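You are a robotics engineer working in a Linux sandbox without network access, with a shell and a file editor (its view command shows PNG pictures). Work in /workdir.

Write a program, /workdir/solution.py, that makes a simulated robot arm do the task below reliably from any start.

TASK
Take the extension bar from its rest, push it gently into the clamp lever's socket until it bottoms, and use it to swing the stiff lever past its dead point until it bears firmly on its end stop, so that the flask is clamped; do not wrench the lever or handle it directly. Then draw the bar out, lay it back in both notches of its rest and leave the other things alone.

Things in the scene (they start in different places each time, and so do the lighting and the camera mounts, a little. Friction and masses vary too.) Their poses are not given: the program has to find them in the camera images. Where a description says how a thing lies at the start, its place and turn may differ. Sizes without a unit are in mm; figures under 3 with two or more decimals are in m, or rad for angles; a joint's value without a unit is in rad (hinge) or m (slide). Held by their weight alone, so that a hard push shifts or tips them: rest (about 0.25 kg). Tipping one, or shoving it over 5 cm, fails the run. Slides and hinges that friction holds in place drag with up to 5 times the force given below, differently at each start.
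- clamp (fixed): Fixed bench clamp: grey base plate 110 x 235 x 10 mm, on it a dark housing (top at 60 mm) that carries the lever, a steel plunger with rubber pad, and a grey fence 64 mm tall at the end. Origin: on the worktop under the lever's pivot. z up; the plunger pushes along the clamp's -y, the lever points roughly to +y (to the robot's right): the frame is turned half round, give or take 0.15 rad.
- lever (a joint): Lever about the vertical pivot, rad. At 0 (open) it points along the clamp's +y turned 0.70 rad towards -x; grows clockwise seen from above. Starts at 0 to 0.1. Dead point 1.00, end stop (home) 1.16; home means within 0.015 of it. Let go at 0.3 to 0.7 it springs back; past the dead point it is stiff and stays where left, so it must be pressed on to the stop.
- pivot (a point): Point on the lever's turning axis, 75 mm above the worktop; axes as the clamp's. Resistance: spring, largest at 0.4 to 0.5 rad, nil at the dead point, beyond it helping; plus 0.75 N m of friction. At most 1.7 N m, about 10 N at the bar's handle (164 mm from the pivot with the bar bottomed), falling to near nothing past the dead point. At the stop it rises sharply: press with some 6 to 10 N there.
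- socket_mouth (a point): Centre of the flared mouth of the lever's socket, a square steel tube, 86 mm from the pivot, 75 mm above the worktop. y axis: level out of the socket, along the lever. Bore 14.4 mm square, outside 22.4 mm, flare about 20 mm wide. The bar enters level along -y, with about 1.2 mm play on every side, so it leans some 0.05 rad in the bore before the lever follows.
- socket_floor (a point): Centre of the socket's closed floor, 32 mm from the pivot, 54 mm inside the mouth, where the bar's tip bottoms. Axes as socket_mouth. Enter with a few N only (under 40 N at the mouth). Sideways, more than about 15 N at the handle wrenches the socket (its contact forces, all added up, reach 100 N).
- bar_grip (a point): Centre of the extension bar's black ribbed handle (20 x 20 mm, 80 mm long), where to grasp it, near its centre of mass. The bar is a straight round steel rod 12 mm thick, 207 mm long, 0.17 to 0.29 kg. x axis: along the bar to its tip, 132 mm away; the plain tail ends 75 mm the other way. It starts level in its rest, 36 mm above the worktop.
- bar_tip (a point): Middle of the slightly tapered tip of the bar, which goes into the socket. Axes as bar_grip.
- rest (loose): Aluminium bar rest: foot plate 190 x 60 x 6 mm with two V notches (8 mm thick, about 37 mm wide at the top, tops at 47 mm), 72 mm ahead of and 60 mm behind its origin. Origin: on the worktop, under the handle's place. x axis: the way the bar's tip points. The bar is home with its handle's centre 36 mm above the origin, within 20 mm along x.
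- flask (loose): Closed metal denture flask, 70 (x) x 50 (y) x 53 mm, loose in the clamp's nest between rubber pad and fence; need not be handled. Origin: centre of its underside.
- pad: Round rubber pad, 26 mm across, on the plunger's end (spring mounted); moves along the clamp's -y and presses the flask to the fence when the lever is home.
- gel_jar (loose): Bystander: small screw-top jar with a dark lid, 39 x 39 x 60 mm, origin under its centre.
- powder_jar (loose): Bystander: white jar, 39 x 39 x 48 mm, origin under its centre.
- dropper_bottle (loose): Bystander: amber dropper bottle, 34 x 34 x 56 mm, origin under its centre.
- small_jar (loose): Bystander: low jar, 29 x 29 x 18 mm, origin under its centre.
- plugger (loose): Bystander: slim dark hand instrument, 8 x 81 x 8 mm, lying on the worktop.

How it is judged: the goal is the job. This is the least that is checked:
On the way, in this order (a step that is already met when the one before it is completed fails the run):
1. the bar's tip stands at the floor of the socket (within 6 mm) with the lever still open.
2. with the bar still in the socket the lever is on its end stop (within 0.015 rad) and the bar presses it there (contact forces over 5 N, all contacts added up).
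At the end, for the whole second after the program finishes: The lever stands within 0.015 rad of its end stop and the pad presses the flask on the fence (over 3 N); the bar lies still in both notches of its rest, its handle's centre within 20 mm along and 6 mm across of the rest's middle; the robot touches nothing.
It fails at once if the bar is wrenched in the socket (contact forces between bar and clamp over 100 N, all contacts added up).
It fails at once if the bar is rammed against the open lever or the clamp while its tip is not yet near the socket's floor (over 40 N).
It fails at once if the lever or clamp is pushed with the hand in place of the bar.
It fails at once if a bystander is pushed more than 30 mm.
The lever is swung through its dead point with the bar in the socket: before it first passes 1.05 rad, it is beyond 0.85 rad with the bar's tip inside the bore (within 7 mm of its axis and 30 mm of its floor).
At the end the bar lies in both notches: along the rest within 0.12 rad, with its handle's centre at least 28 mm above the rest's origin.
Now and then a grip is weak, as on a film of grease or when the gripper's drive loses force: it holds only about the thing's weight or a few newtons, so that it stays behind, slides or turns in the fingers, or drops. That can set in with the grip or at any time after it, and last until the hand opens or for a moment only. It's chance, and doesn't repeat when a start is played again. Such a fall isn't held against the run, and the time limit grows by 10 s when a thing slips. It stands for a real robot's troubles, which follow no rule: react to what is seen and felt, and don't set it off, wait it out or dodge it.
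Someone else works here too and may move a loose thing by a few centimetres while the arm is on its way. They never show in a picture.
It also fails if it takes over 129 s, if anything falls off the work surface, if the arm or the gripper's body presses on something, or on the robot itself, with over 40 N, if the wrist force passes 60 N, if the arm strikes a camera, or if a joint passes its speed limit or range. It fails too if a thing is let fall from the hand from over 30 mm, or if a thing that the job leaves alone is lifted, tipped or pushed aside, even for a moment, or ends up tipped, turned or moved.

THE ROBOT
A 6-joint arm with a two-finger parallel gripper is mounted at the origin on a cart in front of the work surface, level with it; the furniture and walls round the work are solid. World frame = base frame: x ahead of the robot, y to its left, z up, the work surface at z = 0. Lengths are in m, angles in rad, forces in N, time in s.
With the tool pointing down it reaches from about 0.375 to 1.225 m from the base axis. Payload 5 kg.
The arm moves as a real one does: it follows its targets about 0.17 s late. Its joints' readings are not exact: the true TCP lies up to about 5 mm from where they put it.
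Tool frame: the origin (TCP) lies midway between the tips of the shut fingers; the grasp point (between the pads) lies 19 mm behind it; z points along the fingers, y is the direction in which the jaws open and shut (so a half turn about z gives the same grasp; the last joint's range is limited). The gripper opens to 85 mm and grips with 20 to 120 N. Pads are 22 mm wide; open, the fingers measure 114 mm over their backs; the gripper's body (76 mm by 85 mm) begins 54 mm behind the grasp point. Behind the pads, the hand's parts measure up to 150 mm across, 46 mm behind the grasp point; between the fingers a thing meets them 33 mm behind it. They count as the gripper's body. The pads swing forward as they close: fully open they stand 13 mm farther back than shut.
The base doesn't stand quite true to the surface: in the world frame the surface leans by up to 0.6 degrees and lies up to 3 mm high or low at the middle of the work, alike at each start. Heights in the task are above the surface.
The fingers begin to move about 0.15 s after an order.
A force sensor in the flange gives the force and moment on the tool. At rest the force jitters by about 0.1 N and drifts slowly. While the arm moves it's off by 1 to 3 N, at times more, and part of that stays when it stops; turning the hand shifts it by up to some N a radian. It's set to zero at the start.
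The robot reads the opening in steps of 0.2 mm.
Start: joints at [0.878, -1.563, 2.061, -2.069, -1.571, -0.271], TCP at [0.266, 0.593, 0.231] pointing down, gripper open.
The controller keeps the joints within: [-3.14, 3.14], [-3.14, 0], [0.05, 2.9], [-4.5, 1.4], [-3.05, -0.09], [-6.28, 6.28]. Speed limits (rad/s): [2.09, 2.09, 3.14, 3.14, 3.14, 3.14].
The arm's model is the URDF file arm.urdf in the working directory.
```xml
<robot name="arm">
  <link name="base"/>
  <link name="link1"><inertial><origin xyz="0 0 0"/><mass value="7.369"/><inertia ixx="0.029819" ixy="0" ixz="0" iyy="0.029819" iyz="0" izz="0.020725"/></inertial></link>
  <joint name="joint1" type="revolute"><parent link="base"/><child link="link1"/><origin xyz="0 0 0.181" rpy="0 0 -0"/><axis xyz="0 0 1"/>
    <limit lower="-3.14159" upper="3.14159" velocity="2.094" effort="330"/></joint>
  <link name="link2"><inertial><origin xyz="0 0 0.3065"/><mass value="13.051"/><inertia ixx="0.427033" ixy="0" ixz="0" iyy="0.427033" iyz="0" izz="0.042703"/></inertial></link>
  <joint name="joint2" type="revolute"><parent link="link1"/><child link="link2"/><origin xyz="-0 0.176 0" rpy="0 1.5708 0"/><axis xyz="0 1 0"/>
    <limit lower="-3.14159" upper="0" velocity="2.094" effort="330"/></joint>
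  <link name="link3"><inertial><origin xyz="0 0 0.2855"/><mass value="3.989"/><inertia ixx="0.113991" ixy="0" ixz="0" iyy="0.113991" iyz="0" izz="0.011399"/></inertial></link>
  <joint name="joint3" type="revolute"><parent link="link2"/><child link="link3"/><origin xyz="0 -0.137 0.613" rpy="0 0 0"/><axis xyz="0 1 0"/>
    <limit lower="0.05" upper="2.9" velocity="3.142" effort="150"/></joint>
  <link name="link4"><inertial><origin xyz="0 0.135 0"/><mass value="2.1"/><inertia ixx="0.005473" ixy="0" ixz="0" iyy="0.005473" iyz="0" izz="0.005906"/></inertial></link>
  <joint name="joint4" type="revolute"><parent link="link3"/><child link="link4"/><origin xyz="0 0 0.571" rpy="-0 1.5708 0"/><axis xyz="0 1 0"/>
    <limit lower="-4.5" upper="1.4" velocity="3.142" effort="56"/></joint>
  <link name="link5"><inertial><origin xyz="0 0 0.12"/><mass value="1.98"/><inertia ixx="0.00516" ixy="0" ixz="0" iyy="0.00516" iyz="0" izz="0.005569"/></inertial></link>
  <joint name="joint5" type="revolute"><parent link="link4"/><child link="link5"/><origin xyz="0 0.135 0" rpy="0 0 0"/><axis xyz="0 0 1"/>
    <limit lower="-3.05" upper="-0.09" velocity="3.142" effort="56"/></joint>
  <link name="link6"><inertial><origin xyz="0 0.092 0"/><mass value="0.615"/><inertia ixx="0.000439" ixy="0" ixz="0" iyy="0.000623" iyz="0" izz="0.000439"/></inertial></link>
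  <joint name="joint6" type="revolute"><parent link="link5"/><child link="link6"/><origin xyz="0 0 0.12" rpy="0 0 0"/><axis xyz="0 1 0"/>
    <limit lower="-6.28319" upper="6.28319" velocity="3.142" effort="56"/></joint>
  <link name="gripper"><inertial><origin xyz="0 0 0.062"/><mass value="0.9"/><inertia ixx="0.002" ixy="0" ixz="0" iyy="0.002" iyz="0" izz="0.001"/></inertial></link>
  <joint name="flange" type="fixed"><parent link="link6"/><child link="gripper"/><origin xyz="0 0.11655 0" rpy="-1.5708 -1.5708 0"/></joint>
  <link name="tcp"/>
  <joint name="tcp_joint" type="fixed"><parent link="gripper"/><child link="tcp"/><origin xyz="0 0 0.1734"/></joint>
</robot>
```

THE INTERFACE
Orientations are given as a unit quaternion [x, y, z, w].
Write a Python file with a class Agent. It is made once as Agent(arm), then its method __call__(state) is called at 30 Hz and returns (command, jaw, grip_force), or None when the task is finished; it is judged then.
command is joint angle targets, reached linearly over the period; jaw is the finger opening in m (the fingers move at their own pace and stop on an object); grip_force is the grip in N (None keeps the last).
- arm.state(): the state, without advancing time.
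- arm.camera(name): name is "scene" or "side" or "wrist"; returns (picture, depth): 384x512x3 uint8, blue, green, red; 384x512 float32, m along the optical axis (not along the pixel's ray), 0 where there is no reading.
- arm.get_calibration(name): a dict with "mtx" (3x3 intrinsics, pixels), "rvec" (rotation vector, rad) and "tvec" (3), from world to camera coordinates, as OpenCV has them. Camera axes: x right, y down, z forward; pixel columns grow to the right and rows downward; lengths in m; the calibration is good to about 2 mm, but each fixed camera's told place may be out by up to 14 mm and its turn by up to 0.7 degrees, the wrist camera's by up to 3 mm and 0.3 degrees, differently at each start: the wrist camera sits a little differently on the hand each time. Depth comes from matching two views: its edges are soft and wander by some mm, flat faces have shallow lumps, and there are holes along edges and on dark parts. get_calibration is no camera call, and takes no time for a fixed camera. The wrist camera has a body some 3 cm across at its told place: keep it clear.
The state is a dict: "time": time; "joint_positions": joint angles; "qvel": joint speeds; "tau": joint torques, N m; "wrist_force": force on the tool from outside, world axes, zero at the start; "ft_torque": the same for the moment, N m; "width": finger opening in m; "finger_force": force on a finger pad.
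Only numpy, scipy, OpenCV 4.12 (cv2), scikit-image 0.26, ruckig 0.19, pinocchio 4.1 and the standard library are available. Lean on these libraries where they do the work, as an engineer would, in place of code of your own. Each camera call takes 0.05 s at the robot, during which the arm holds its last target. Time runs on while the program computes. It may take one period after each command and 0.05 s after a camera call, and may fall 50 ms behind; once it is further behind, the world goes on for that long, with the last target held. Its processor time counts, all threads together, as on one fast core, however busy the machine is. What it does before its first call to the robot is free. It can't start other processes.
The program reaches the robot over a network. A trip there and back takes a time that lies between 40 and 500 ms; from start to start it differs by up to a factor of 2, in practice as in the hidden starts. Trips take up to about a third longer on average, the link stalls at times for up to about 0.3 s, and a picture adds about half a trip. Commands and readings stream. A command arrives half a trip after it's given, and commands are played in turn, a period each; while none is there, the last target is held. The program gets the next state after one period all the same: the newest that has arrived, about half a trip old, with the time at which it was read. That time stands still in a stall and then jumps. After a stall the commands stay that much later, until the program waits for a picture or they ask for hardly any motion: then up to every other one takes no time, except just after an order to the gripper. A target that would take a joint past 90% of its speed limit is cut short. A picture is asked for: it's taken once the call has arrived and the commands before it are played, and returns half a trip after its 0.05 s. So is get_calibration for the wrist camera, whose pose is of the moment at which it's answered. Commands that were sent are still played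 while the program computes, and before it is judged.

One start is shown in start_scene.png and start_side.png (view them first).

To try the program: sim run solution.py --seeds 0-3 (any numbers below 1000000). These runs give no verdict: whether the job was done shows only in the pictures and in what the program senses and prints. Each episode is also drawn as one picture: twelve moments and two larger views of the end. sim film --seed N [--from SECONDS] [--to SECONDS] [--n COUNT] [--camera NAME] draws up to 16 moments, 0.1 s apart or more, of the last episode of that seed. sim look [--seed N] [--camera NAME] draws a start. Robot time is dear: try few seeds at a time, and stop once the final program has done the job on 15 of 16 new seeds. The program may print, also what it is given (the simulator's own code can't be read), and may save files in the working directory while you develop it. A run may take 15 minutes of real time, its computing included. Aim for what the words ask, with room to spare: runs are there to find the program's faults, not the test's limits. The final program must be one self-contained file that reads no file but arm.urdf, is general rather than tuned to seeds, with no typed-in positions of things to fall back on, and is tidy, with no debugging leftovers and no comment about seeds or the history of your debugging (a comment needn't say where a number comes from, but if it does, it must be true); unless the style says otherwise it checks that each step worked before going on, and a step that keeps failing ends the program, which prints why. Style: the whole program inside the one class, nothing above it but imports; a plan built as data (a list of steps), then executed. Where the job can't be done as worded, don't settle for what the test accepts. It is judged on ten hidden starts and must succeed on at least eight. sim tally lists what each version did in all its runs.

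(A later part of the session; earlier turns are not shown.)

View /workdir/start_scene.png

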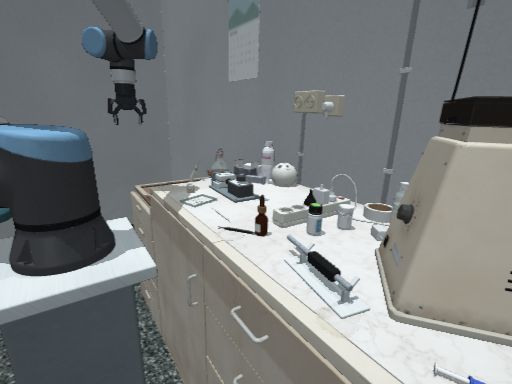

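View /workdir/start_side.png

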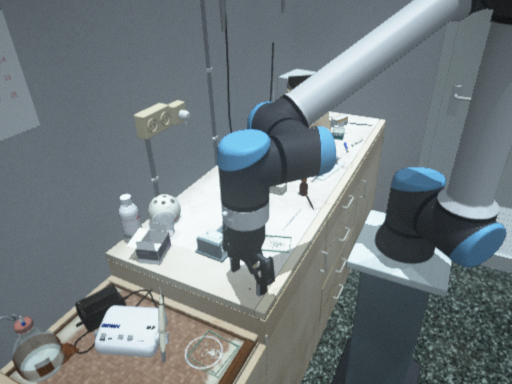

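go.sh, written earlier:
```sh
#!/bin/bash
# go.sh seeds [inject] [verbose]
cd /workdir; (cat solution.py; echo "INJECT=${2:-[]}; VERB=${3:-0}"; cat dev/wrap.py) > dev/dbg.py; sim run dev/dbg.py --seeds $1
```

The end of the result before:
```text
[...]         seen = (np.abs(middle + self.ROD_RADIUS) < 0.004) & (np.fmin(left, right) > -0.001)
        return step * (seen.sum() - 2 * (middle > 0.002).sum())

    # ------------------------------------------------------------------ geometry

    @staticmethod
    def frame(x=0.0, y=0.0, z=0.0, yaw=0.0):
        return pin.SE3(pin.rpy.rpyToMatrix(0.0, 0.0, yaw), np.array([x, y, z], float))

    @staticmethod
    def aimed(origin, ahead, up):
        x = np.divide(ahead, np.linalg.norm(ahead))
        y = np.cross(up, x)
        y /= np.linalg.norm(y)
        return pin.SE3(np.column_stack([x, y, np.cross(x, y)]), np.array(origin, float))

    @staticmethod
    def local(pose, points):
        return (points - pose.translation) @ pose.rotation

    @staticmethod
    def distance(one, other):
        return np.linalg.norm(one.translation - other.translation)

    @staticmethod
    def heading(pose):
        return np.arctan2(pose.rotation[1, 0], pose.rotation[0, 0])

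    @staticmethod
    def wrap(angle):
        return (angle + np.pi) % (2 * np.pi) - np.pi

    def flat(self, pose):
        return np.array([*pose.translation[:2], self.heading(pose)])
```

```bash
cd /workdir; PYTHONPATH=dev python3 - <<'E'
from ed import *
rep("    Everything is measured with the wrist camera, which rides on the tip's side of the hand.\n","    The clamp, the bar and the rest are found with the wrist camera, which rides on the tip's side of the hand.\n")
rep("lambda: self.jaw == 0, again","lambda: self.jaw != self.WIDE, again")
rep("self.clamped = abs(self.angle - self.HOME) < 0.025","self.clamped = self.angle > self.HOME - 0.015")
cut("    STAND_OFF =","    # Viewpoints",'''    STAND_OFF = -0.012       # the tip's depth before entering and after leaving
    SAFE_DEPTH = 0.024       # from this depth on the socket carries the bar alone
    MIDWAY = 0.032           # the depth at which the grip is checked in passing
    USABLE_PLAY = 0.0019     # of the 2.4 mm between bar and bore
    SWING_LEAN = 0.04        # how far the bar leads the lever in the swing
    MAX_TORQUE = 2.9         # the swing is broken off beyond this, N m
    PRESS_TORQUE = 1.3       # on the end stop, N m: 8 N at the handle
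    STOP_STIFFNESS = 60.0    # of arm, grip and end stop together, N m / rad

''')
rep("    SPRING_ZONE = (0.2, 0.9)      # lever","    SPRING_ZONE = (0.2, 0.9)     # lever")
rep("    LIP = 0.0895             # the","    LIP = 0.0895                 # the")
rep("that runs `drop` below the top. Whatever stands higher may hide the part and is ignored.\n","that runs `drop` below the top. Whatever stands higher may hide the part and is ignored.\n        Unless `may_slide`, the edges seen must pin the part down both lengthwise and crosswise.\n")
rep('''    def check_room(self):
''','''    def check_room(self):
        """Before anything is touched, make sure that the bar can go in, swing and come out."""
''')
rep("""        self.lever_known = self.clamped = self.grip_trusted = False
""","""        self.lever_known = self.clamped = False
        self.grip_trusted = False   # while True, any change in the grip breaks the step off
""")
save()
w=open('dev/wrap.py').read()
w=w.replace("                try: yield from st.action()","                if SHIFT and st.name.startswith('lay'): s.rest=s.rest*s.frame(-.03,.025,0,.15)\n                try: yield from st.action()")
w=w.replace("    def choose_grip(s,v):\n","    def choose_grip(s,v):\n        if SHIFT and not hasattr(s,'sh'):\n            s.sh=1\n")
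open('dev/wrap.py','w').write(w)
E
sed -i 's/VERB=${3:-0}"/VERB=0; SHIFT=${3:-0}"/' dev/go.sh; sed -n 310,560p solution.py; dev/go.sh 20 "[]" 1; dev/go.sh 17
```

```text
            if self.angle > max(self.DEAD_POINT, start + 0.04):
                torques.append(torque)
            return self.angle > self.HOME and torque > max(min(torques, default=torque) + 0.2, 0.6)

        yield from self.move(pose(start), 0.01)
        yield from self.zero_forces()
        try:
            yield from self.follow(pose, start, max(start, self.HOME - 0.01), 0.22, 0.25, resisted)
            stopped = yield from self.follow(pose, self.angle, self.HOME + 0.10, 0.014, 0.25, resisted)
            self.require(stopped, "no end stop was felt")
            firm = max(self.PRESS_TORQUE, min(torques) + 0.5)
            for _ in range(4):
                yield from self.settle()
                shortfall = firm - self.lever_torque()
                if shortfall < 0.1:
                    break
                yield from self.follow(pose, self.angle, self.angle + shortfall / self.STOP_STIFFNESS, 0.02, 0.25)
            self.require(shortfall < 0.1, "the lever does not bear firmly on its stop")
        except self.Trouble:
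            self.grip_trusted = False
            if self.hold is not None and self.SPRING_ZONE[0] < self.angle < self.SPRING_ZONE[1]:
                yield from self.follow(pose, self.angle, max(start, self.SPRING_ZONE[0]), 0.3, 0.6)
            raise
        self.angle = self.HOME
        yield from self.move_bar(self.in_socket(self.HOME, depth), 0.02)
        view = yield from self.look()
        self.require(abs(self.socket_angle(view) - self.HOME) < 0.03, "the lever has stopped short of home")
        self.clamped = self.lever_known = True
        yield from self.check_hold(view)

    def draw_bar(self):
        yield from self.slide(self.depth(), self.STAND_OFF, self.slide_lean(self.angle), 0.02)
        yield from self.check_hold()

    def lay_bar(self):
        """Find the rest anew from above, lay the bar in it and see that it lies there."""
        yield from self.carry(self.rest * self.frame(x=0.02, z=self.REST_HEIGHT))
        for _ in range(5):
            view = yield from self.check_hold()
            rest = self.fit_rest(view, self.rest)
            if rest is None:
                yield from self.move_bar(self.rest * self.frame(0.02, -0.03, 0.22))
                continue
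            still, self.rest = self.distance(rest, self.rest) < 0.004, rest
            hover = self.rest * self.frame(z=self.REST_HEIGHT + 0.04)
            if still and self.distance(self.bar, hover) < 0.005:
                break
            yield from self.move_bar(hover, 0.15)
        else:
            raise self.Trouble("the rest is not seen clearly")
        yield from self.lower_into_rest()
        yield from self.release()
        view = yield from self.look()
        self.rest = self.fit_rest(view, self.rest) or self.rest
        bar = self.spot_bar(view)
        self.require(bar is not None, "the bar is not in sight")
        self.bar = bar
        self.require(self.bar_is_home(), "it does not lie in both notches")

    def inspect_lever(self):
        yield from self.measure_lever()
        self.clamped = self.angle > self.HOME - 0.015
        self.require(self.clamped, f"it stands at {self.angle:.3f} rad")

    # ------------------------------------------------------------------ handling the bar

    def choose_grip(self, view):
        """The tool's pose in the bar's frame: mid-handle if the fingers fit there, their tips clear of the worktop."""
        lift = max(0.0, self.GRASP_DEPTH + 0.004 - self.local(view.bench, self.bar.translation)[2])
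        tops = view.points[view.solid & (view.height > 0.012)]
        x, y, _ = self.local(self.bar, tops).T
        beside = (np.abs(y) > self.NARROW / 2) & (np.hypot(x, y) < 0.10)
        neighbours = spatial.KDTree(self.columns(tops[beside], 0.0), balanced_tree=False)
        fingers = self.FINGERS.copy()
        fingers[:, 1] += np.sign(fingers[:, 1]) * (self.NARROW / 2 - self.HALF_WIDTH)

        def merit(shift):
            pose = self.bar * self.frame(x=shift, z=lift)
            return self.clearance(neighbours, fingers, [pose], 0.003) - 0.05 * abs(shift)

        shift = max((0.0, 0.015, -0.015, 0.028, -0.028), key=merit)
        return self.frame(x=shift, z=lift - self.GRASP_DEPTH) * self.DOWN

    def check_hold(self, view=None, slack=1.0):
        """See that the bar has not slid or turned in the fingers."""
        if view is None:
            view = yield from self.look()
        hold = self.measure_hold(view)
        self.require(hold is not None, "the bar is not seen in the hand")
        change = self.hold.actInv(hold)
        slid, turned = np.hypot(*change.translation[::2]), abs(change.rotation[2, 0])
        seated = self.seated()
        self.require(slid < 0.002 * slack and turned < (0.06 if seated else 0.02 * slack),
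                     f"the bar has slid {slid * 1000:.1f} mm and turned {turned:.2f} rad in the fingers")
        if not seated:
            self.hold = hold
        self.bar = view.hand * self.hold
        return view

    def watch_grip(self):
        """Track the held bar, and break off as soon as the fingers lose it or go slack."""
        if self.hold is None:
            return
        width = self.state["width"]
        self.weak_ticks = self.weak_ticks + 1 if self.state["finger_force"] < self.SLACK_GRIP else 0
        if width < self.ROD_RADIUS:
            self.hold = None
            raise self.Trouble("the bar has left the fingers")
        self.bar = self.hand * self.hold
        if self.grip_trusted:
            self.require(abs(width - 2 * self.HALF_WIDTH) < 0.004, "the handle has shifted between the fingers")
            self.require(self.weak_ticks < 4, "the grip has gone slack")

    def release(self):
        self.hold, self.jaw = None, max(self.NARROW, self.state["width"])
        yield from self.wait(1.5 + self.trip, until=lambda: self.state["width"] > self.jaw - 0.004)
        self.require(self.state["width"] > self.NARROW - 0.008, "the fingers do not open")
        yield from self.move(self.frame(z=0.045) * self.target, 0.15)
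        self.jaw = self.WIDE
        yield from self.move(self.frame(z=0.055) * self.target)

    def lower_into_rest(self):
        yield from self.move_bar(self.rest * self.frame(z=self.REST_HEIGHT + 0.0025), 0.06)
        yield from self.zero_forces()
        yield from self.touch(self.rest * self.frame(z=self.REST_HEIGHT - 0.002), lambda: self.bar_force()[2] > 1.5)

    def back_out(self):
        """If the tip may be caught in or under the socket, pull the bar level back until it is free."""
        if self.depth() > self.STAND_OFF and self.tip()[2] < self.SOCKET_HEIGHT + 0.02:
            back = self.bar.rotation[:, 0] * (self.STAND_OFF - self.depth())
            yield from self.move(self.frame(*back[:2], 0.001) * self.target, 0.02)

    def set_bar_down(self, rest):
        """Put a badly held bar in its rest if that is seen right below, or else on clear worktop."""
        if rest is not None and abs(self.hold.rotation[2, 0]) < 0.2:
            x, y, z = self.local(rest, self.bar.translation)
            if np.hypot(x, y) < 0.03:
                self.rest = rest
                yield from self.move_bar(rest * self.frame(z=max(z, self.REST_HEIGHT + 0.015)), 0.05)
                yield from self.lower_into_rest()
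                return
        yield from self.back_out()
        # How far the bar reaches beyond the fingertips: at its ends, and between the pads.
        ends = [self.hold.act(np.array([x, 0, 0])) for x in (-self.TAIL, self.TIP)]
        droop = max(end[2] for end in ends) + self.GRASP_DEPTH
        sunk = np.interp(0.0, *np.transpose(ends)[::2]) + self.HALF_WIDTH
        upright = self.frame(z=-self.GRASP_DEPTH) * self.DOWN
        spot = self.clear_spot() * self.frame(z=self.GRASP_DEPTH + 0.006 + max(0.0, sunk))
        yield from self.carry(spot, upright.inverse(), max(0.0, droop))
        yield from self.move(spot * upright, 0.06)

    def carry(self, goal, hold=None, droop=0.0):
        """Bring the bar above the goal, over as bare a stretch of worktop as there is."""
        hold = hold or self.hold
        start = self.target * hold
        first, last = self.flat(start), self.flat(goal)
        last[2] = first[2] + self.wrap(last[2] - first[2])
        low, high = np.minimum(first, last) - 0.08, np.maximum(first, last) + 0.08
        vias = np.array([first, *product(np.arange(low[0], high[0], 0.02), np.arange(low[1], high[1], 0.02),
                                         (first[2], last[2]))])
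        routes = np.concatenate([np.linspace(first, vias, 12), np.linspace(vias, last, 12)])
        legs = np.linalg.norm(np.diff(routes * [1, 1, 0.1], axis=0), axis=2)
        hazard = self.under_bar(self.obstacles(0.04, unseen=0.2), routes).mean(axis=2)
        best = np.argmin((legs * (hazard[1:] + 0.015)).sum(axis=0))
        height = self.under_bar(self.obstacles(0.05), routes[:, best]).max() + 0.035 + droop
        height = max(height, goal.translation[2] + 0.05)
        rise = self.frame(z=max(0.0, height - start.translation[2])) * start
        via = self.frame(*vias[best, :2], height, vias[best, 2])
        arrival = self.frame(z=height - goal.translation[2]) * goal
        for pose in (rise, via, arrival) if best else (rise, arrival):
            yield from self.move(pose * hold.inverse(), 0.25)

    def clear_spot(self):
        """The nearest place where the bar can lie on bare worktop with room for the fingers."""
        here = self.flat(self.bar)
        steps = np.arange(-0.3, 0.3, 0.02)
        offsets = np.array(list(product(steps, steps, (-0.6, -0.3, 0.0, 0.3, 0.6))))
        hazard = self.under_bar(self.obstacles(0.05, unseen=0.1), here + offsets).max(axis=1)
        cost = 50 * np.maximum(hazard, 0.006) + np.linalg.norm(offsets * [1, 1, 0.1], axis=1)
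        x, y, yaw = here + offsets[np.argmin(cost)]
        bench = min(self.clamp, self.rest, key=lambda pose: self.distance(pose, self.bar))
        return self.frame(x, y, -self.local(bench, np.array([x, y, 0.0]))[2], yaw)

    def bar_is_home(self):
        bar = self.rest.actInv(self.bar)
        offset = np.abs(bar.translation - [0, 0, self.REST_HEIGHT])
        return bool(np.all(offset < [0.012, 0.004, 0.004])) and bar.rotation[0, 0] > np.cos(0.05)

    # ------------------------------------------------------------------ the lever and its socket

    def lever(self, angle):
        """The lever's frame at an angle: on the worktop under the pivot, x from the mouth inwards."""
        return self.clamp * self.frame(yaw=self.OPEN_TURN - angle)

    def place_lever(self, lever):
        self.angle = self.OPEN_TURN - self.heading(self.clamp.actInv(lever))
        self.clamp = lever * self.frame(yaw=self.angle - self.OPEN_TURN)

    def view_lever(self, angle, yaws):
        """Find the lever from close above, with the hand turned as for the given lever angle."""
        yield from self.travel(self.lever(angle) * self.frame(x=-0.09, z=0.125) * self.DOWN)
        view = yield from self.look()
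        lever = self.fit_lever(view, yaws, self.clamp.translation)
        self.require(lever is not None, "the lever is not seen")
        return view, lever

    def tip(self):
        """The bar's tip in the clamp's frame."""
        return self.local(self.clamp, self.bar.act(np.array([self.TIP, 0, 0])))

    def depth(self):
        """How far the bar's tip is inside the circle on which the socket's mouth moves."""
        return self.MOUTH - np.hypot(*self.tip()[:2])

    def seated(self):
        return self.depth() > self.SAFE_DEPTH and abs(self.tip()[2] - self.SOCKET_HEIGHT) < 0.008

    def in_socket(self, angle, depth, lean=(0.0, 0.0)):
        """The bar's pose with its tip at a depth; its lean (pitch, yaw) shrinks to what the bore allows."""
        engaged = max(depth - self.FLARE, 1e-6)
        pitch, yaw = np.clip(lean, -self.USABLE_PLAY / engaged, self.USABLE_PLAY / engaged)
        middle = self.lever(angle) * self.frame(depth - engaged / 2 - self.MOUTH, 0, self.SOCKET_HEIGHT)
        return middle * pin.SE3(pin.rpy.rpyToMatrix(0.0, pitch, yaw), np.zeros(3)) * self.frame(engaged / 2 - self.TIP)

    def least_lean(self, leans, path, complaint):
        """The least of the leans that keeps the bar and the hand well clear along a path of poses."""
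        ample = 0.012
        best = (-np.inf, None, None)
        for lean in sorted(leans, key=np.linalg.norm):
            gap = self.clearance(self.surroundings, self.BODY, path(lean), ample)
            best = max(best, (gap - 0.015 * np.linalg.norm(lean), gap, lean))
            if gap == ample:
                break
        self.require(best[1] > -0.002, complaint)
        return best[2]

    def slide_lean(self, angle, outermost=STAND_OFF):
        depths = np.linspace(outermost, self.BORE_DEPTH, 17)
        leans = product((0.0, 0.06, 0.12, 0.2), (0.0, -0.02, 0.02, -0.04, 0.04, -0.08, 0.08, -0.13, 0.13))
        return self.least_lean(leans, lambda lean: [self.in_socket(angle, depth, lean) for depth in depths],
                               f"something stands in line with the socket when the lever is at {angle:.2f} rad")

    def swing_pitch(self):
        angles = np.linspace(self.angle + 0.04, self.HOME + 0.04, 90)
        leans = [(pitch, -self.SWING_LEAN) for pitch in (0.0, 0.035)]
        return self.least_lean(leans, lambda lean: [self.in_socket(angle, self.BORE_DEPTH, lean) for angle in angles],
                               "something stands in the arc that the bar must sweep")[0]

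    def slide(self, start, end, lean, speed):
        """Move the bar along the bore, giving way to sideways forces; look at the grip midway."""
        nominal = self.clamp
seed 20: ran (14.17 s, 0.42 s of it while the program computed)
  peaks (forces smoothed over 0.04 s; joint_speed as a share of its limit): {'wrist_N': 2.51, 'joint_speed': 0.43}
  printed:
      [0.8-3.8] find the clamp: C(599.5 121.5 4.0 y1.338 p0.006) a=0.057
      [3.8-8.3] align the camera: C(601.9 117.9 3.0 y1.338 p0.006) a=0.055
      [12.4-12.4] find a clear way for the bar: lean(0.06, 0.13) gap 8.8
    12.4 s: could not find a clear way for the bar: something stands in the arc that the bar must sweep
    Giving up: the job is not done.
    file 20
seed 20 drawn, picture: /workdir/pics/film_39_20.png
1 run
seed 17: ran (14.02 s, 0.38 s of it while the program computed)
  peaks (forces smoothed over 0.04 s; joint_speed as a share of its limit): {'wrist_N': 1.06, 'joint_speed': 0.41}
  printed:
      [0.7-3.8] find the clamp: C(591.3 103.2 3.9 y1.710 p0.009) a=0.047
      [3.8-8.3] align the camera: C(592.7 97.9 3.3 y1.710 p0.010) a=0.061
      [12.4-12.4] find a clear way for the bar: lean(0.0, 0.0) gap 12.3
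    12.4 s: could not find a clear way for the bar: something stands in the arc that the bar must sweep
    Giving up: the job is not done.
    file 21
seed 17 drawn, picture: /workdir/pics/film_40_17.png
1 run
```

```bash
cd /workdir; cat > dev/ov.py <<'E'
import sys,time; sys.path.insert(0,'dev'); sys.path.insert(0,'.')
from u import *
from solution import Agent
a=Agent(None)
for fn in sys.argv[1:]:
  for im,dp,_,st,tag,mount,K,hold,clamp in pickle.load(open(fn,'rb'))[0]:
    if not tag.startswith('survey'): continue
    a.intrinsics=K;a.mount=pin.SE3(mount);v,u=np.mgrid[:384,:512];a.rays=np.stack([u,v,u*0+1],-1)@np.linalg.inv(K).T
    a.clamp=pin.SE3(clamp);V=a.make_view(im,dp,pin.SE3(fk(st['joint_positions'])))
    x,y,z=a.local(a.clamp,V.points[V.solid]).T;r=np.hypot(x,y)
    for zz in (.069,.076,.083):
        k=(z>zz)&(r>.1)&(x<0);o=np.argsort(r[k])[[0,3,10,30]];print(fn,zz,r[k][o]*1e3,V.points[V.solid][k][o[1]])
E
python3 dev/ov.py data/r20.pkl data/r21.pkl
```

```text
data/r20.pkl 0.069 [236.8979 237.2222 237.7076 238.787 ] [ 0.6536 -0.1141  0.0835]
data/r20.pkl 0.076 [236.8979 237.2222 237.7076 238.787 ] [ 0.6536 -0.1141  0.0835]
data/r20.pkl 0.083 [236.9341 237.8191 238.4455 239.5892] [ 0.6534 -0.1147  0.0855]
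data/r20.pkl 0.069 [235.3307 235.5873 236.0045 236.5125] [ 0.6503 -0.113   0.0714]
data/r20.pkl 0.076 [235.7977 236.1205 236.3737 236.9012] [ 0.6498 -0.1138  0.0824]
data/r20.pkl 0.083 [236.5551 236.9538 237.462  238.5317] [ 0.6483 -0.1149  0.0852]
data/r21.pkl 0.069 [220.1216 220.5422 221.0257 221.942 ] [ 0.6536 -0.1149  0.0879]
data/r21.pkl 0.076 [220.1216 220.5422 221.0257 221.942 ] [ 0.6536 -0.1149  0.0879]
data/r21.pkl 0.083 [220.1216 220.5422 221.091  222.2241] [ 0.6536 -0.1149  0.0879]
data/r21.pkl 0.069 [219.3674 219.7791 220.0835 220.9873] [ 0.6508 -0.1149  0.0841]
data/r21.pkl 0.076 [219.3674 219.7791 220.1299 221.32  ] [ 0.6508 -0.1149  0.0841]
data/r21.pkl 0.083 [220.0429 220.1533 220.7207 222.0799] [ 0.6521 -0.1149  0.0887]
```

```bash
cd /workdir; dev/go.sh 19 "[]" 1 | tail -12; sim run solution.py --seeds 100-107
```

```text
      [12.9-15.1] find the rest: B(495.4 -320.1 31.0 y1.514 p0.000) R(494.9 -321.4 -2.9 y1.515 p0.013)
      [15.1-19.1] find the bar: B(495.7 -321.9 32.4 y1.513 p0.009) R(495.8 -322.4 -3.4 y1.514 p0.013) grip[  0.   0. -19.]
    file 22
      [19.1-23.0] take the bar: H(-0.2 -0.2 -18.8 y0.003 p-0.001)
      [23.0-41.7] bottom the bar in the socket: lean(0.0, 0.0) gap 28.2 H(-0.4 -0.4 -18.9 y0.005 p-0.001) H(-0.0 -0.1 -18.8 y0.003 p-0.002) H(-0.3 0.0 -19.0 y-0.001 p0.000) give 0.0 F[0.1 0.1 0.8] touch True left 3.5 H(-0.2 -0.4 -19.1 y0.006 p0.003)
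      [41.7-55.4] swing the lever home: lean(0.0, -0.04) gap 14.6 sock 1.169 H(-0.3 -0.4 -19.1 y0.008 p0.003) peak tq 1.98 H 15.7 Mz 0.61 sum~51 base 0.58 press 1.31 H 11.4 at 1.202
      [55.4-62.4] draw the bar out: lean(0.0, 0.0) gap 19.2 H(-0.1 -0.0 -19.0 y0.002 p0.001) give 0.0 F[0.1 0.  0.6] H(-0.1 -0.1 -18.9 y0.002 p0.000)
      [62.4-75.6] lay the bar in its rest: H(-0.3 -0.1 -18.9 y0.002 p-0.001) R(495.4 -322.6 -3.3 y1.512 p0.013) H(-0.2 -0.1 -18.9 y0.003 p-0.001) R(495.7 -322.4 -3.5 y1.510 p0.013) touch True left 2.1 R(495.7 -322.4 -3.2 y1.509 p0.013) B(495.8 -322.5 32.5 y1.512 p0.011)
      [75.6-78.4] inspect the lever: C(554.7 124.2 1.4 y1.645 p0.013) a=1.164
    Done: the flask is clamped and the bar is back in its rest.
seed 19 drawn, picture: /workdir/pics/film_41_19.png
1 run
seed 100: ran (81.71 s, 0.99 s of it while the program computed)
  peaks (forces smoothed over 0.04 s; joint_speed as a share of its limit): {'wrist_N': 16.13, 'joint_speed': 0.42}
  printed:
    Done: the flask is clamped and the bar is back in its rest.
seed 101: ran (88.07 s, 1.23 s of it while the program computed)
  peaks (forces smoothed over 0.04 s; joint_speed as a share of its limit): {'wrist_N': 15.22, 'joint_speed': 0.48}
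  printed:
    Done: the flask is clamped and the bar is back in its rest.
seed 102: ran (80.48 s, 1.23 s of it while the program computed)
  peaks (forces smoothed over 0.04 s; joint_speed as a share of its limit): {'wrist_N': 14.34, 'joint_speed': 0.41}
  printed:
    Done: the flask is clamped and the bar is back in its rest.
seed 103: ran (81.59 s, 1.19 s of it while the program computed)
  peaks (forces smoothed over 0.04 s; joint_speed as a share of its limit): {'wrist_N': 16.23, 'joint_speed': 0.43}
  printed:
    Done: the flask is clamped and the bar is back in its rest.
seed 104: ran (85.34 s, 1.37 s of it while the program computed)
  peaks (forces smoothed over 0.04 s; joint_speed as a share of its limit): {'wrist_N': 15.95, 'joint_speed': 0.42}
  printed:
    Done: the flask is clamped and the bar is back in its rest.
seed 105: ran (14.66 s, 0.72 s of it while the program computed)
  peaks (forces smoothed over 0.04 s; joint_speed as a share of its limit): {'wrist_N': 1.78, 'joint_speed': 0.41}
  printed:
    12.5 s: could not find a clear way for the bar: something stands in line with the socket when the lever is at 0.05 rad
    Giving up: the job is not done.
seed 106: ran (85.93 s, 0.91 s of it while the program computed)
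  peaks (forces smoothed over 0.04 s; joint_speed as a share of its limit): {'wrist_N': 16.74, 'joint_speed': 0.41}
  printed:
    Done: the flask is clamped and the bar is back in its rest.
seed 107: ran (101.52 s, 2.5 s of it while the program computed)
  peaks (forces smoothed over 0.04 s; joint_speed as a share of its limit): {'wrist_N': 15.69, 'joint_speed': 0.4}
  printed:
    23.9 s: could not take the bar: the bar has slid 3.2 mm and turned 0.05 rad in the fingers
    Done: the flask is clamped and the bar is back in its rest.
seed 100 drawn, picture: /workdir/pics/film_49_100.png
seed 101 drawn, picture: /workdir/pics/film_49_101.png
seed 102 drawn, picture: /workdir/pics/film_49_102.png
seed 103 drawn, picture: /workdir/pics/film_49_103.png
seed 104 drawn, picture: /workdir/pics/film_49_104.png
seed 105 drawn, picture: /workdir/pics/film_49_105.png
seed 106 drawn, picture: /workdir/pics/film_49_106.png
seed 107 drawn, picture: /workdir/pics/film_49_107.png
8 run
```

```bash
cd /workdir; sim run solution.py --seeds 108-115; dev/go.sh 105
```

View /workdir/pics/film_49_107.png

```text
seed 108: ran (84.16 s, 1.92 s of it while the program computed)
  peaks (forces smoothed over 0.04 s; joint_speed as a share of its limit): {'wrist_N': 16.4, 'joint_speed': 0.41}
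  printed:
    Done: the flask is clamped and the bar is back in its rest.
seed 109: ran (83.21 s, 1.2 s of it while the program computed)
  peaks (forces smoothed over 0.04 s; joint_speed as a share of its limit): {'wrist_N': 15.86, 'joint_speed': 0.41}
  printed:
    Done: the flask is clamped and the bar is back in its rest.
seed 110: ran (74.53 s, 0.75 s of it while the program computed)
  peaks (forces smoothed over 0.04 s; joint_speed as a share of its limit): {'wrist_N': 15.87, 'joint_speed': 0.42}
  printed:
    Done: the flask is clamped and the bar is back in its rest.
seed 111: ran (78.38 s, 1.57 s of it while the program computed)
  peaks (forces smoothed over 0.04 s; joint_speed as a share of its limit): {'wrist_N': 15.86, 'joint_speed': 0.42}
  printed:
    Done: the flask is clamped and the bar is back in its rest.
seed 112: ran (81.17 s, 1.0 s of it while the program computed)
  peaks (forces smoothed over 0.04 s; joint_speed as a share of its limit): {'wrist_N': 15.95, 'joint_speed': 0.44}
  printed:
    Done: the flask is clamped and the bar is back in its rest.
seed 113: ran (16.08 s, 0.43 s of it while the program computed)
  peaks (forces smoothed over 0.04 s; joint_speed as a share of its limit): {'wrist_N': 1.31, 'joint_speed': 0.41}
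  printed:
    14.2 s: could not find a clear way for the bar: something stands in the arc that the bar must sweep
    Giving up: the job is not done.
seed 114: ran (80.68 s, 0.97 s of it while the program computed)
  peaks (forces smoothed over 0.04 s; joint_speed as a share of its limit): {'wrist_N': 16.0, 'joint_speed': 0.41}
  printed:
    Done: the flask is clamped and the bar is back in its rest.
seed 115: ran (84.83 s, 1.12 s of it while the program computed)
  peaks (forces smoothed over 0.04 s; joint_speed as a share of its limit): {'wrist_N': 16.76, 'joint_speed': 0.44}
  printed:
    Done: the flask is clamped and the bar is back in its rest.
seed 108 drawn, picture: /workdir/pics/film_57_108.png
seed 109 drawn, picture: /workdir/pics/film_57_109.png
seed 110 drawn, picture: /workdir/pics/film_57_110.png
seed 111 drawn, picture: /workdir/pics/film_57_111.png
seed 112 drawn, picture: /workdir/pics/film_57_112.png
seed 113 drawn, picture: /workdir/pics/film_57_113.png
seed 114 drawn, picture: /workdir/pics/film_57_114.png
seed 115 drawn, picture: /workdir/pics/film_57_115.png
8 run
seed 105: ran (15.11 s, 1.08 s of it while the program computed)
  peaks (forces smoothed over 0.04 s; joint_speed as a share of its limit): {'wrist_N': 1.64, 'joint_speed': 0.41}
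  printed:
      [0.8-3.9] find the clamp: C(638.0 139.1 3.3 y1.684 p0.010) a=0.051
      [3.9-8.6] align the camera: C(638.9 133.9 2.7 y1.684 p0.009) a=0.052
    12.8 s: could not find a clear way for the bar: something stands in line with the socket when the lever is at 0.05 rad
    Giving up: the job is not done.
    file 23
seed 105 drawn, picture: /workdir/pics/film_58_105.png
1 run
```

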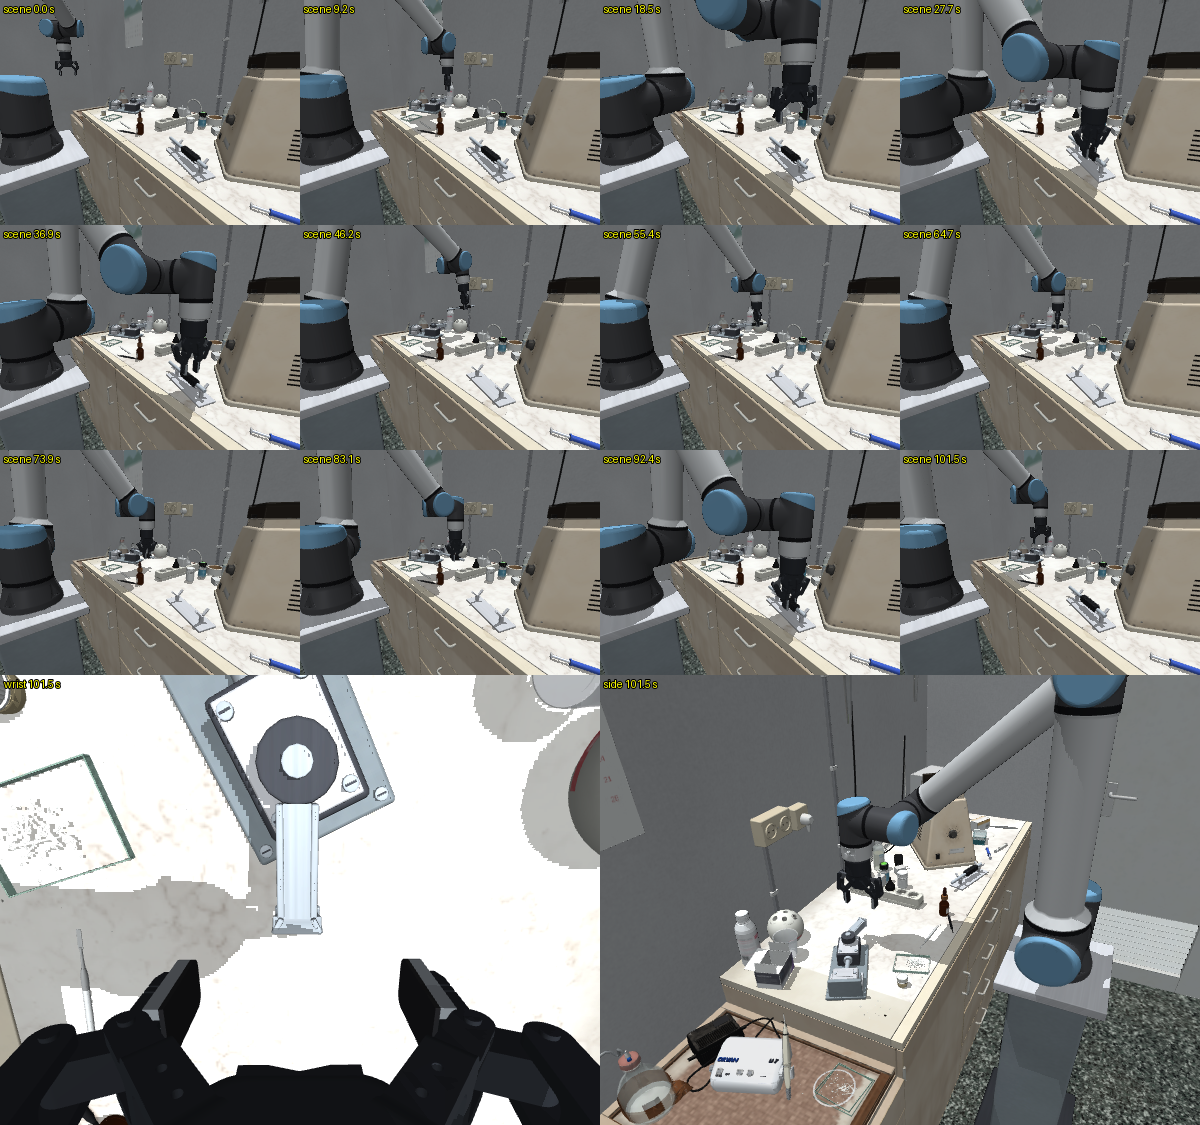

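```bash
cd /workdir; dev/go.sh 113 | grep -e align -e file; python3 dev/ov.py data/r23.pkl data/r24.pkl | grep ' 0.069'
PYTHONPATH=dev python3 - <<'E'
from ed import *
cut("    # Spheres (x, y, z, radius)","    # Working the socket",'''    TILTS = (0.0, 0.1, 0.2, 0.3)    # of the hand towards the bar's tip, to keep the wrist off the wall

    # Spheres (x, y, z, radius) that stand for the bar and for an upright hand on its handle, in the bar's frame.
    BAR = np.array([(x, 0, 0, 0.006) for x in (*np.arange(-0.070, -0.039, 0.005), 0.05, 0.06, 0.07)]
                   + [(x, 0, 0, 0.0125) for x in np.arange(-0.032, 0.033, 0.008)])
    FINGERS = np.array([(0, side * y, z, radius) for side in (-1, 1) for y, z, radius in (
        (0.015, -0.009, 0.013), (0.022, 0.015, 0.018), (0.040, 0.040, 0.022), (0.055, 0.055, 0.022))])
    WRIST = np.array([(0, 0, z, 0.065) for z in np.arange(0.17, 0.40, 0.045)])

''')
rep("50.0, 32.0\n\n    TILTS","50.0, 32.0\n    TILTS")
rep("        self.angle = 0.0            # the lever's\n","        self.angle = 0.0            # the lever's\n        self.tilt = 0.0\n")
rep('''        self.slide_lean(self.angle)
        self.swing_pitch()
''','''        entry = [self.in_socket(self.angle, depth) for depth in np.linspace(self.STAND_OFF, self.BORE_DEPTH, 5)]
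        self.tilt = max(self.TILTS, key=lambda tilt: self.clearance(
            self.surroundings, self.tilted(self.WRIST, tilt), entry, 0.012) - 0.01 * tilt)
        self.slide_lean(self.angle)
        self.swing_pitch()
''')
rep('''        best = (-np.inf, None, None)
''','''        body = np.vstack([self.BAR, self.tilted(self.FINGERS, self.tilt), self.tilted(self.WRIST, self.tilt)])
        best = (-np.inf, None, None)
''')
rep("self.clearance(self.surroundings, self.BODY, path(lean), ample)","self.clearance(self.surroundings, body, path(lean), ample)")
rep("        lift = max(0.0, self.GRASP_DEPTH + 0.004 - self.local(view.bench, self.bar.translation)[2])\n","""        reach = self.GRASP_DEPTH * np.cos(self.tilt) + self.HALF_PAD * np.sin(self.tilt)
        lift = max(0.0, reach + 0.004 - self.local(view.bench, self.bar.translation)[2])
""")
rep("    GRASP_DEPTH = 0.019\n","    GRASP_DEPTH, HALF_PAD = 0.019, 0.011\n")
rep("fingers = self.FINGERS.copy()","fingers = self.tilted(self.FINGERS, self.tilt)")
rep("return self.frame(x=shift, z=lift - self.GRASP_DEPTH) * self.DOWN","return self.frame(x=shift, z=lift, pitch=self.tilt) * self.frame(z=-self.GRASP_DEPTH) * self.DOWN")
rep('''    def frame(x=0.0, y=0.0, z=0.0, yaw=0.0):
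        return pin.SE3(pin.rpy.rpyToMatrix(0.0, 0.0, yaw), np.array([x, y, z], float))
''','''    def frame(x=0.0, y=0.0, z=0.0, yaw=0.0, pitch=0.0):
        return pin.SE3(pin.rpy.rpyToMatrix(0.0, pitch, yaw), np.array([x, y, z], float))

    def tilted(self, spheres, pitch):
        return np.column_stack([spheres[:, :3] @ self.frame(pitch=pitch).rotation.T, spheres[:, 3]])
''')
rep('''        middle = self.lever(angle) * self.frame(depth - engaged / 2 - self.MOUTH, 0, self.SOCKET_HEIGHT)
        return middle * pin.SE3(pin.rpy.rpyToMatrix(0.0, pitch, yaw), np.zeros(3)) * self.frame(engaged / 2 - self.TIP)
''','''        middle = self.frame(depth - engaged / 2 - self.MOUTH, 0, self.SOCKET_HEIGHT, yaw, pitch)
        return self.lever(angle) * middle * self.frame(x=engaged / 2 - self.TIP)
''')
rep("abs(self.hold.rotation[2, 0]) < 0.2:","-0.35 < self.hold.rotation[2, 0] < 0.2:")
rep("hover = self.rest * self.frame(z=self.REST_HEIGHT + 0.04)","hover = self.rest * self.frame(x=0.015, z=self.REST_HEIGHT + 0.04)")
save()
w=open('dev/wrap.py').read()
w=w.replace("        h=super().least_lean(l,path,c)\n","        h=super().least_lean(l,path,c); s.BODY=np.vstack([s.BAR,s.tilted(s.FINGERS,s.tilt),s.tilted(s.WRIST,s.tilt)]); s.notes.append('tilt %.1f'%s.tilt)\n")
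open('dev/wrap.py','w').write(w)
E
dev/go.sh 105
```

```text
      [4.4-9.7] align the camera: C(615.2 91.1 1.0 y1.564 p0.013) a=-0.001
    file 24
data/r23.pkl 0.069 [247.4023 247.6091 247.894  248.1487] [ 0.6554 -0.1139  0.0771]
data/r23.pkl 0.069 [246.4858 246.5797 246.8274 247.5126] [ 0.6545 -0.1129  0.0743]
data/r24.pkl 0.069 [208.8817 209.2176 209.6077 210.694 ] [ 0.6585 -0.1146  0.0831]
data/r24.pkl 0.069 [207.5849 207.9862 208.3143 209.0439] [ 0.6516 -0.1147  0.0838]
seed 105: ran (84.7 s, 4.03 s of it while the program computed)
  peaks (forces smoothed over 0.04 s; joint_speed as a share of its limit): {'wrist_N': 16.06, 'joint_speed': 0.41}
  printed:
      [0.8-3.9] find the clamp: C(638.0 139.1 3.3 y1.684 p0.010) a=0.051
      [3.9-8.5] align the camera: C(639.0 133.9 2.8 y1.684 p0.009) a=0.050
      [12.7-14.4] find a clear way for the bar: tilt 0.3 lean(0.12, 0.0) gap 20.1 tilt 0.3 lean(0.035, -0.04) gap 7.6 tilt 0.3 lean(0.0, 0.0) gap 18.1
      [14.4-16.6] find the rest: B(387.0 -325.6 32.7 y1.392 p-0.005) R(387.1 -321.7 -1.3 y1.388 p0.010)
      [16.6-20.6] find the bar: B(386.6 -326.8 33.1 y1.395 p0.010) R(387.4 -321.8 -2.3 y1.395 p0.010) grip[ -5.6   0.  -18.2]
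    file 25
      [20.6-24.4] take the bar: H(0.3 0.7 -18.7 y-0.004 p-0.298)
      [24.4-45.6] bottom the bar in the socket: tilt 0.3 lean(0.12, 0.0) gap 20.1 H(0.4 0.6 -18.7 y-0.002 p-0.300) H(0.3 0.5 -18.7 y-0.001 p-0.299) H(0.4 0.8 -18.8 y-0.002 p-0.298) give 0.0 F[0.9 0.1 1.9] touch True left 2.8 H(0.5 1.0 -18.5 y-0.010 p-0.306)
      [45.6-60.8] swing the lever home: tilt 0.3 lean(0.035, -0.04) gap 7.6 sock 1.171 H(0.5 1.1 -18.4 y-0.009 p-0.308) peak tq 1.87 H 15.1 Mz -0.59 sum~47 base 0.32 press 1.33 H 12.1 at 1.206
      [60.8-67.7] draw the bar out: tilt 0.3 lean(0.0, 0.0) gap 18.1 H(0.5 0.8 -18.7 y-0.005 p-0.299) give 0.0 F[0.2 0.1 0.9] H(0.3 0.7 -18.8 y-0.002 p-0.298)
      [67.7-80.1] lay the bar in its rest: H(0.3 0.7 -18.8 y-0.002 p-0.299) R(388.1 -321.2 -2.7 y1.399 p0.010) H(0.3 0.5 -18.7 y-0.001 p-0.299) R(388.6 -321.3 -3.3 y1.398 p0.010) touch True left 2.7 RNone B(388.1 -321.1 33.4 y1.399 p0.006)
      [80.1-83.1] inspect the lever: C(638.6 134.4 2.7 y1.684 p0.011) a=1.163
    Done: the flask is clamped and the bar is back in its rest.
seed 105 drawn, picture: /workdir/pics/film_60_105.png
1 run
```

```bash
cd /workdir; awk 'length>120' solution.py; sim run solution.py --seeds 200-207 | grep -v -e drawn -e printed:; sim run solution.py --seeds 208-215 | grep -v -e printed:
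```

```text
seed 200: ran (93.84 s, 1.11 s of it while the program computed)
  peaks (forces smoothed over 0.04 s; joint_speed as a share of its limit): {'wrist_N': 13.58, 'joint_speed': 0.41}
    21.3 s: could not take the bar: the bar has slid 1.8 mm and turned 0.05 rad in the fingers
    Done: the flask is clamped and the bar is back in its rest.
seed 201: ran (15.1 s, 0.37 s of it while the program computed)
  peaks (forces smoothed over 0.04 s; joint_speed as a share of its limit): {'wrist_N': 1.36, 'joint_speed': 0.4}
    13.4 s: could not find a clear way for the bar: something stands in the arc that the bar must sweep
    Giving up: the job is not done.
seed 202: ran (83.23 s, 1.02 s of it while the program computed)
  peaks (forces smoothed over 0.04 s; joint_speed as a share of its limit): {'wrist_N': 14.96, 'joint_speed': 0.44}
    Done: the flask is clamped and the bar is back in its rest.
seed 203: ran (83.13 s, 1.02 s of it while the program computed)
  peaks (forces smoothed over 0.04 s; joint_speed as a share of its limit): {'wrist_N': 16.5, 'joint_speed': 0.42}
    Done: the flask is clamped and the bar is back in its rest.
seed 204: ran (84.21 s, 1.17 s of it while the program computed)
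  peaks (forces smoothed over 0.04 s; joint_speed as a share of its limit): {'wrist_N': 16.14, 'joint_speed': 0.41}
    Done: the flask is clamped and the bar is back in its rest.
seed 205: ran (85.79 s, 1.13 s of it while the program computed)
  peaks (forces smoothed over 0.04 s; joint_speed as a share of its limit): {'wrist_N': 16.06, 'joint_speed': 0.41}
    Done: the flask is clamped and the bar is back in its rest.
seed 206: ran (15.35 s, 0.45 s of it while the program computed)
  peaks (forces smoothed over 0.04 s; joint_speed as a share of its limit): {'wrist_N': 1.18, 'joint_speed': 0.43}
    13.6 s: could not find a clear way for the bar: something stands in line with the socket when the lever is at 0.05 rad
    Giving up: the job is not done.
seed 207: ran (78.27 s, 1.53 s of it while the program computed)
  peaks (forces smoothed over 0.04 s; joint_speed as a share of its limit): {'wrist_N': 21.08, 'joint_speed': 0.42}
    Done: the flask is clamped and the bar is back in its rest.
8 run
seed 208: ran (83.73 s, 1.35 s of it while the program computed)
  peaks (forces smoothed over 0.04 s; joint_speed as a share of its limit): {'wrist_N': 15.54, 'joint_speed': 0.4}
    Done: the flask is clamped and the bar is back in its rest.
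seed 209: ran (15.34 s, 0.47 s of it while the program computed)
  peaks (forces smoothed over 0.04 s; joint_speed as a share of its limit): {'wrist_N': 1.09, 'joint_speed': 0.42}
    13.5 s: could not find a clear way for the bar: something stands in the arc that the bar must sweep
    Giving up: the job is not done.
seed 210: ran (81.42 s, 1.78 s of it while the program computed)
  peaks (forces smoothed over 0.04 s; joint_speed as a share of its limit): {'wrist_N': 13.73, 'joint_speed': 0.41}
    Done: the flask is clamped and the bar is back in its rest.
seed 211: ran (79.98 s, 1.34 s of it while the program computed)
  peaks (forces smoothed over 0.04 s; joint_speed as a share of its limit): {'wrist_N': 16.64, 'joint_speed': 0.42}
    Done: the flask is clamped and the bar is back in its rest.
seed 212: ran (81.71 s, 1.32 s of it while the program computed)
  peaks (forces smoothed over 0.04 s; joint_speed as a share of its limit): {'wrist_N': 15.95, 'joint_speed': 0.4}
    Done: the flask is clamped and the bar is back in its rest.
seed 213: ran (77.48 s, 1.35 s of it while the program computed)
  peaks (forces smoothed over 0.04 s; joint_speed as a share of its limit): {'wrist_N': 16.85, 'joint_speed': 0.41}
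    Done: the flask is clamped and the bar is back in its rest.
seed 214: ran (85.37 s, 1.68 s of it while the program computed)
  peaks (forces smoothed over 0.04 s; joint_speed as a share of its limit): {'wrist_N': 16.42, 'joint_speed': 0.44}
    Done: the flask is clamped and the bar is back in its rest.
seed 215: ran (102.72 s, 2.1 s of it while the program computed)
  peaks (forces smoothed over 0.04 s; joint_speed as a share of its limit): {'wrist_N': 28.67, 'joint_speed': 0.41}
    26.5 s: could not bottom the bar in the socket: the grip has gone slack
    Done: the flask is clamped and the bar is back in its rest.
seed 208 drawn, picture: /workdir/pics/film_76_208.png
seed 209 drawn, picture: /workdir/pics/film_76_209.png
seed 210 drawn, picture: /workdir/pics/film_76_210.png
seed 211 drawn, picture: /workdir/pics/film_76_211.png
seed 212 drawn, picture: /workdir/pics/film_76_212.png
seed 213 drawn, picture: /workdir/pics/film_76_213.png
seed 214 drawn, picture: /workdir/pics/film_76_214.png
seed 215 drawn, picture: /workdir/pics/film_76_215.png
8 run
```

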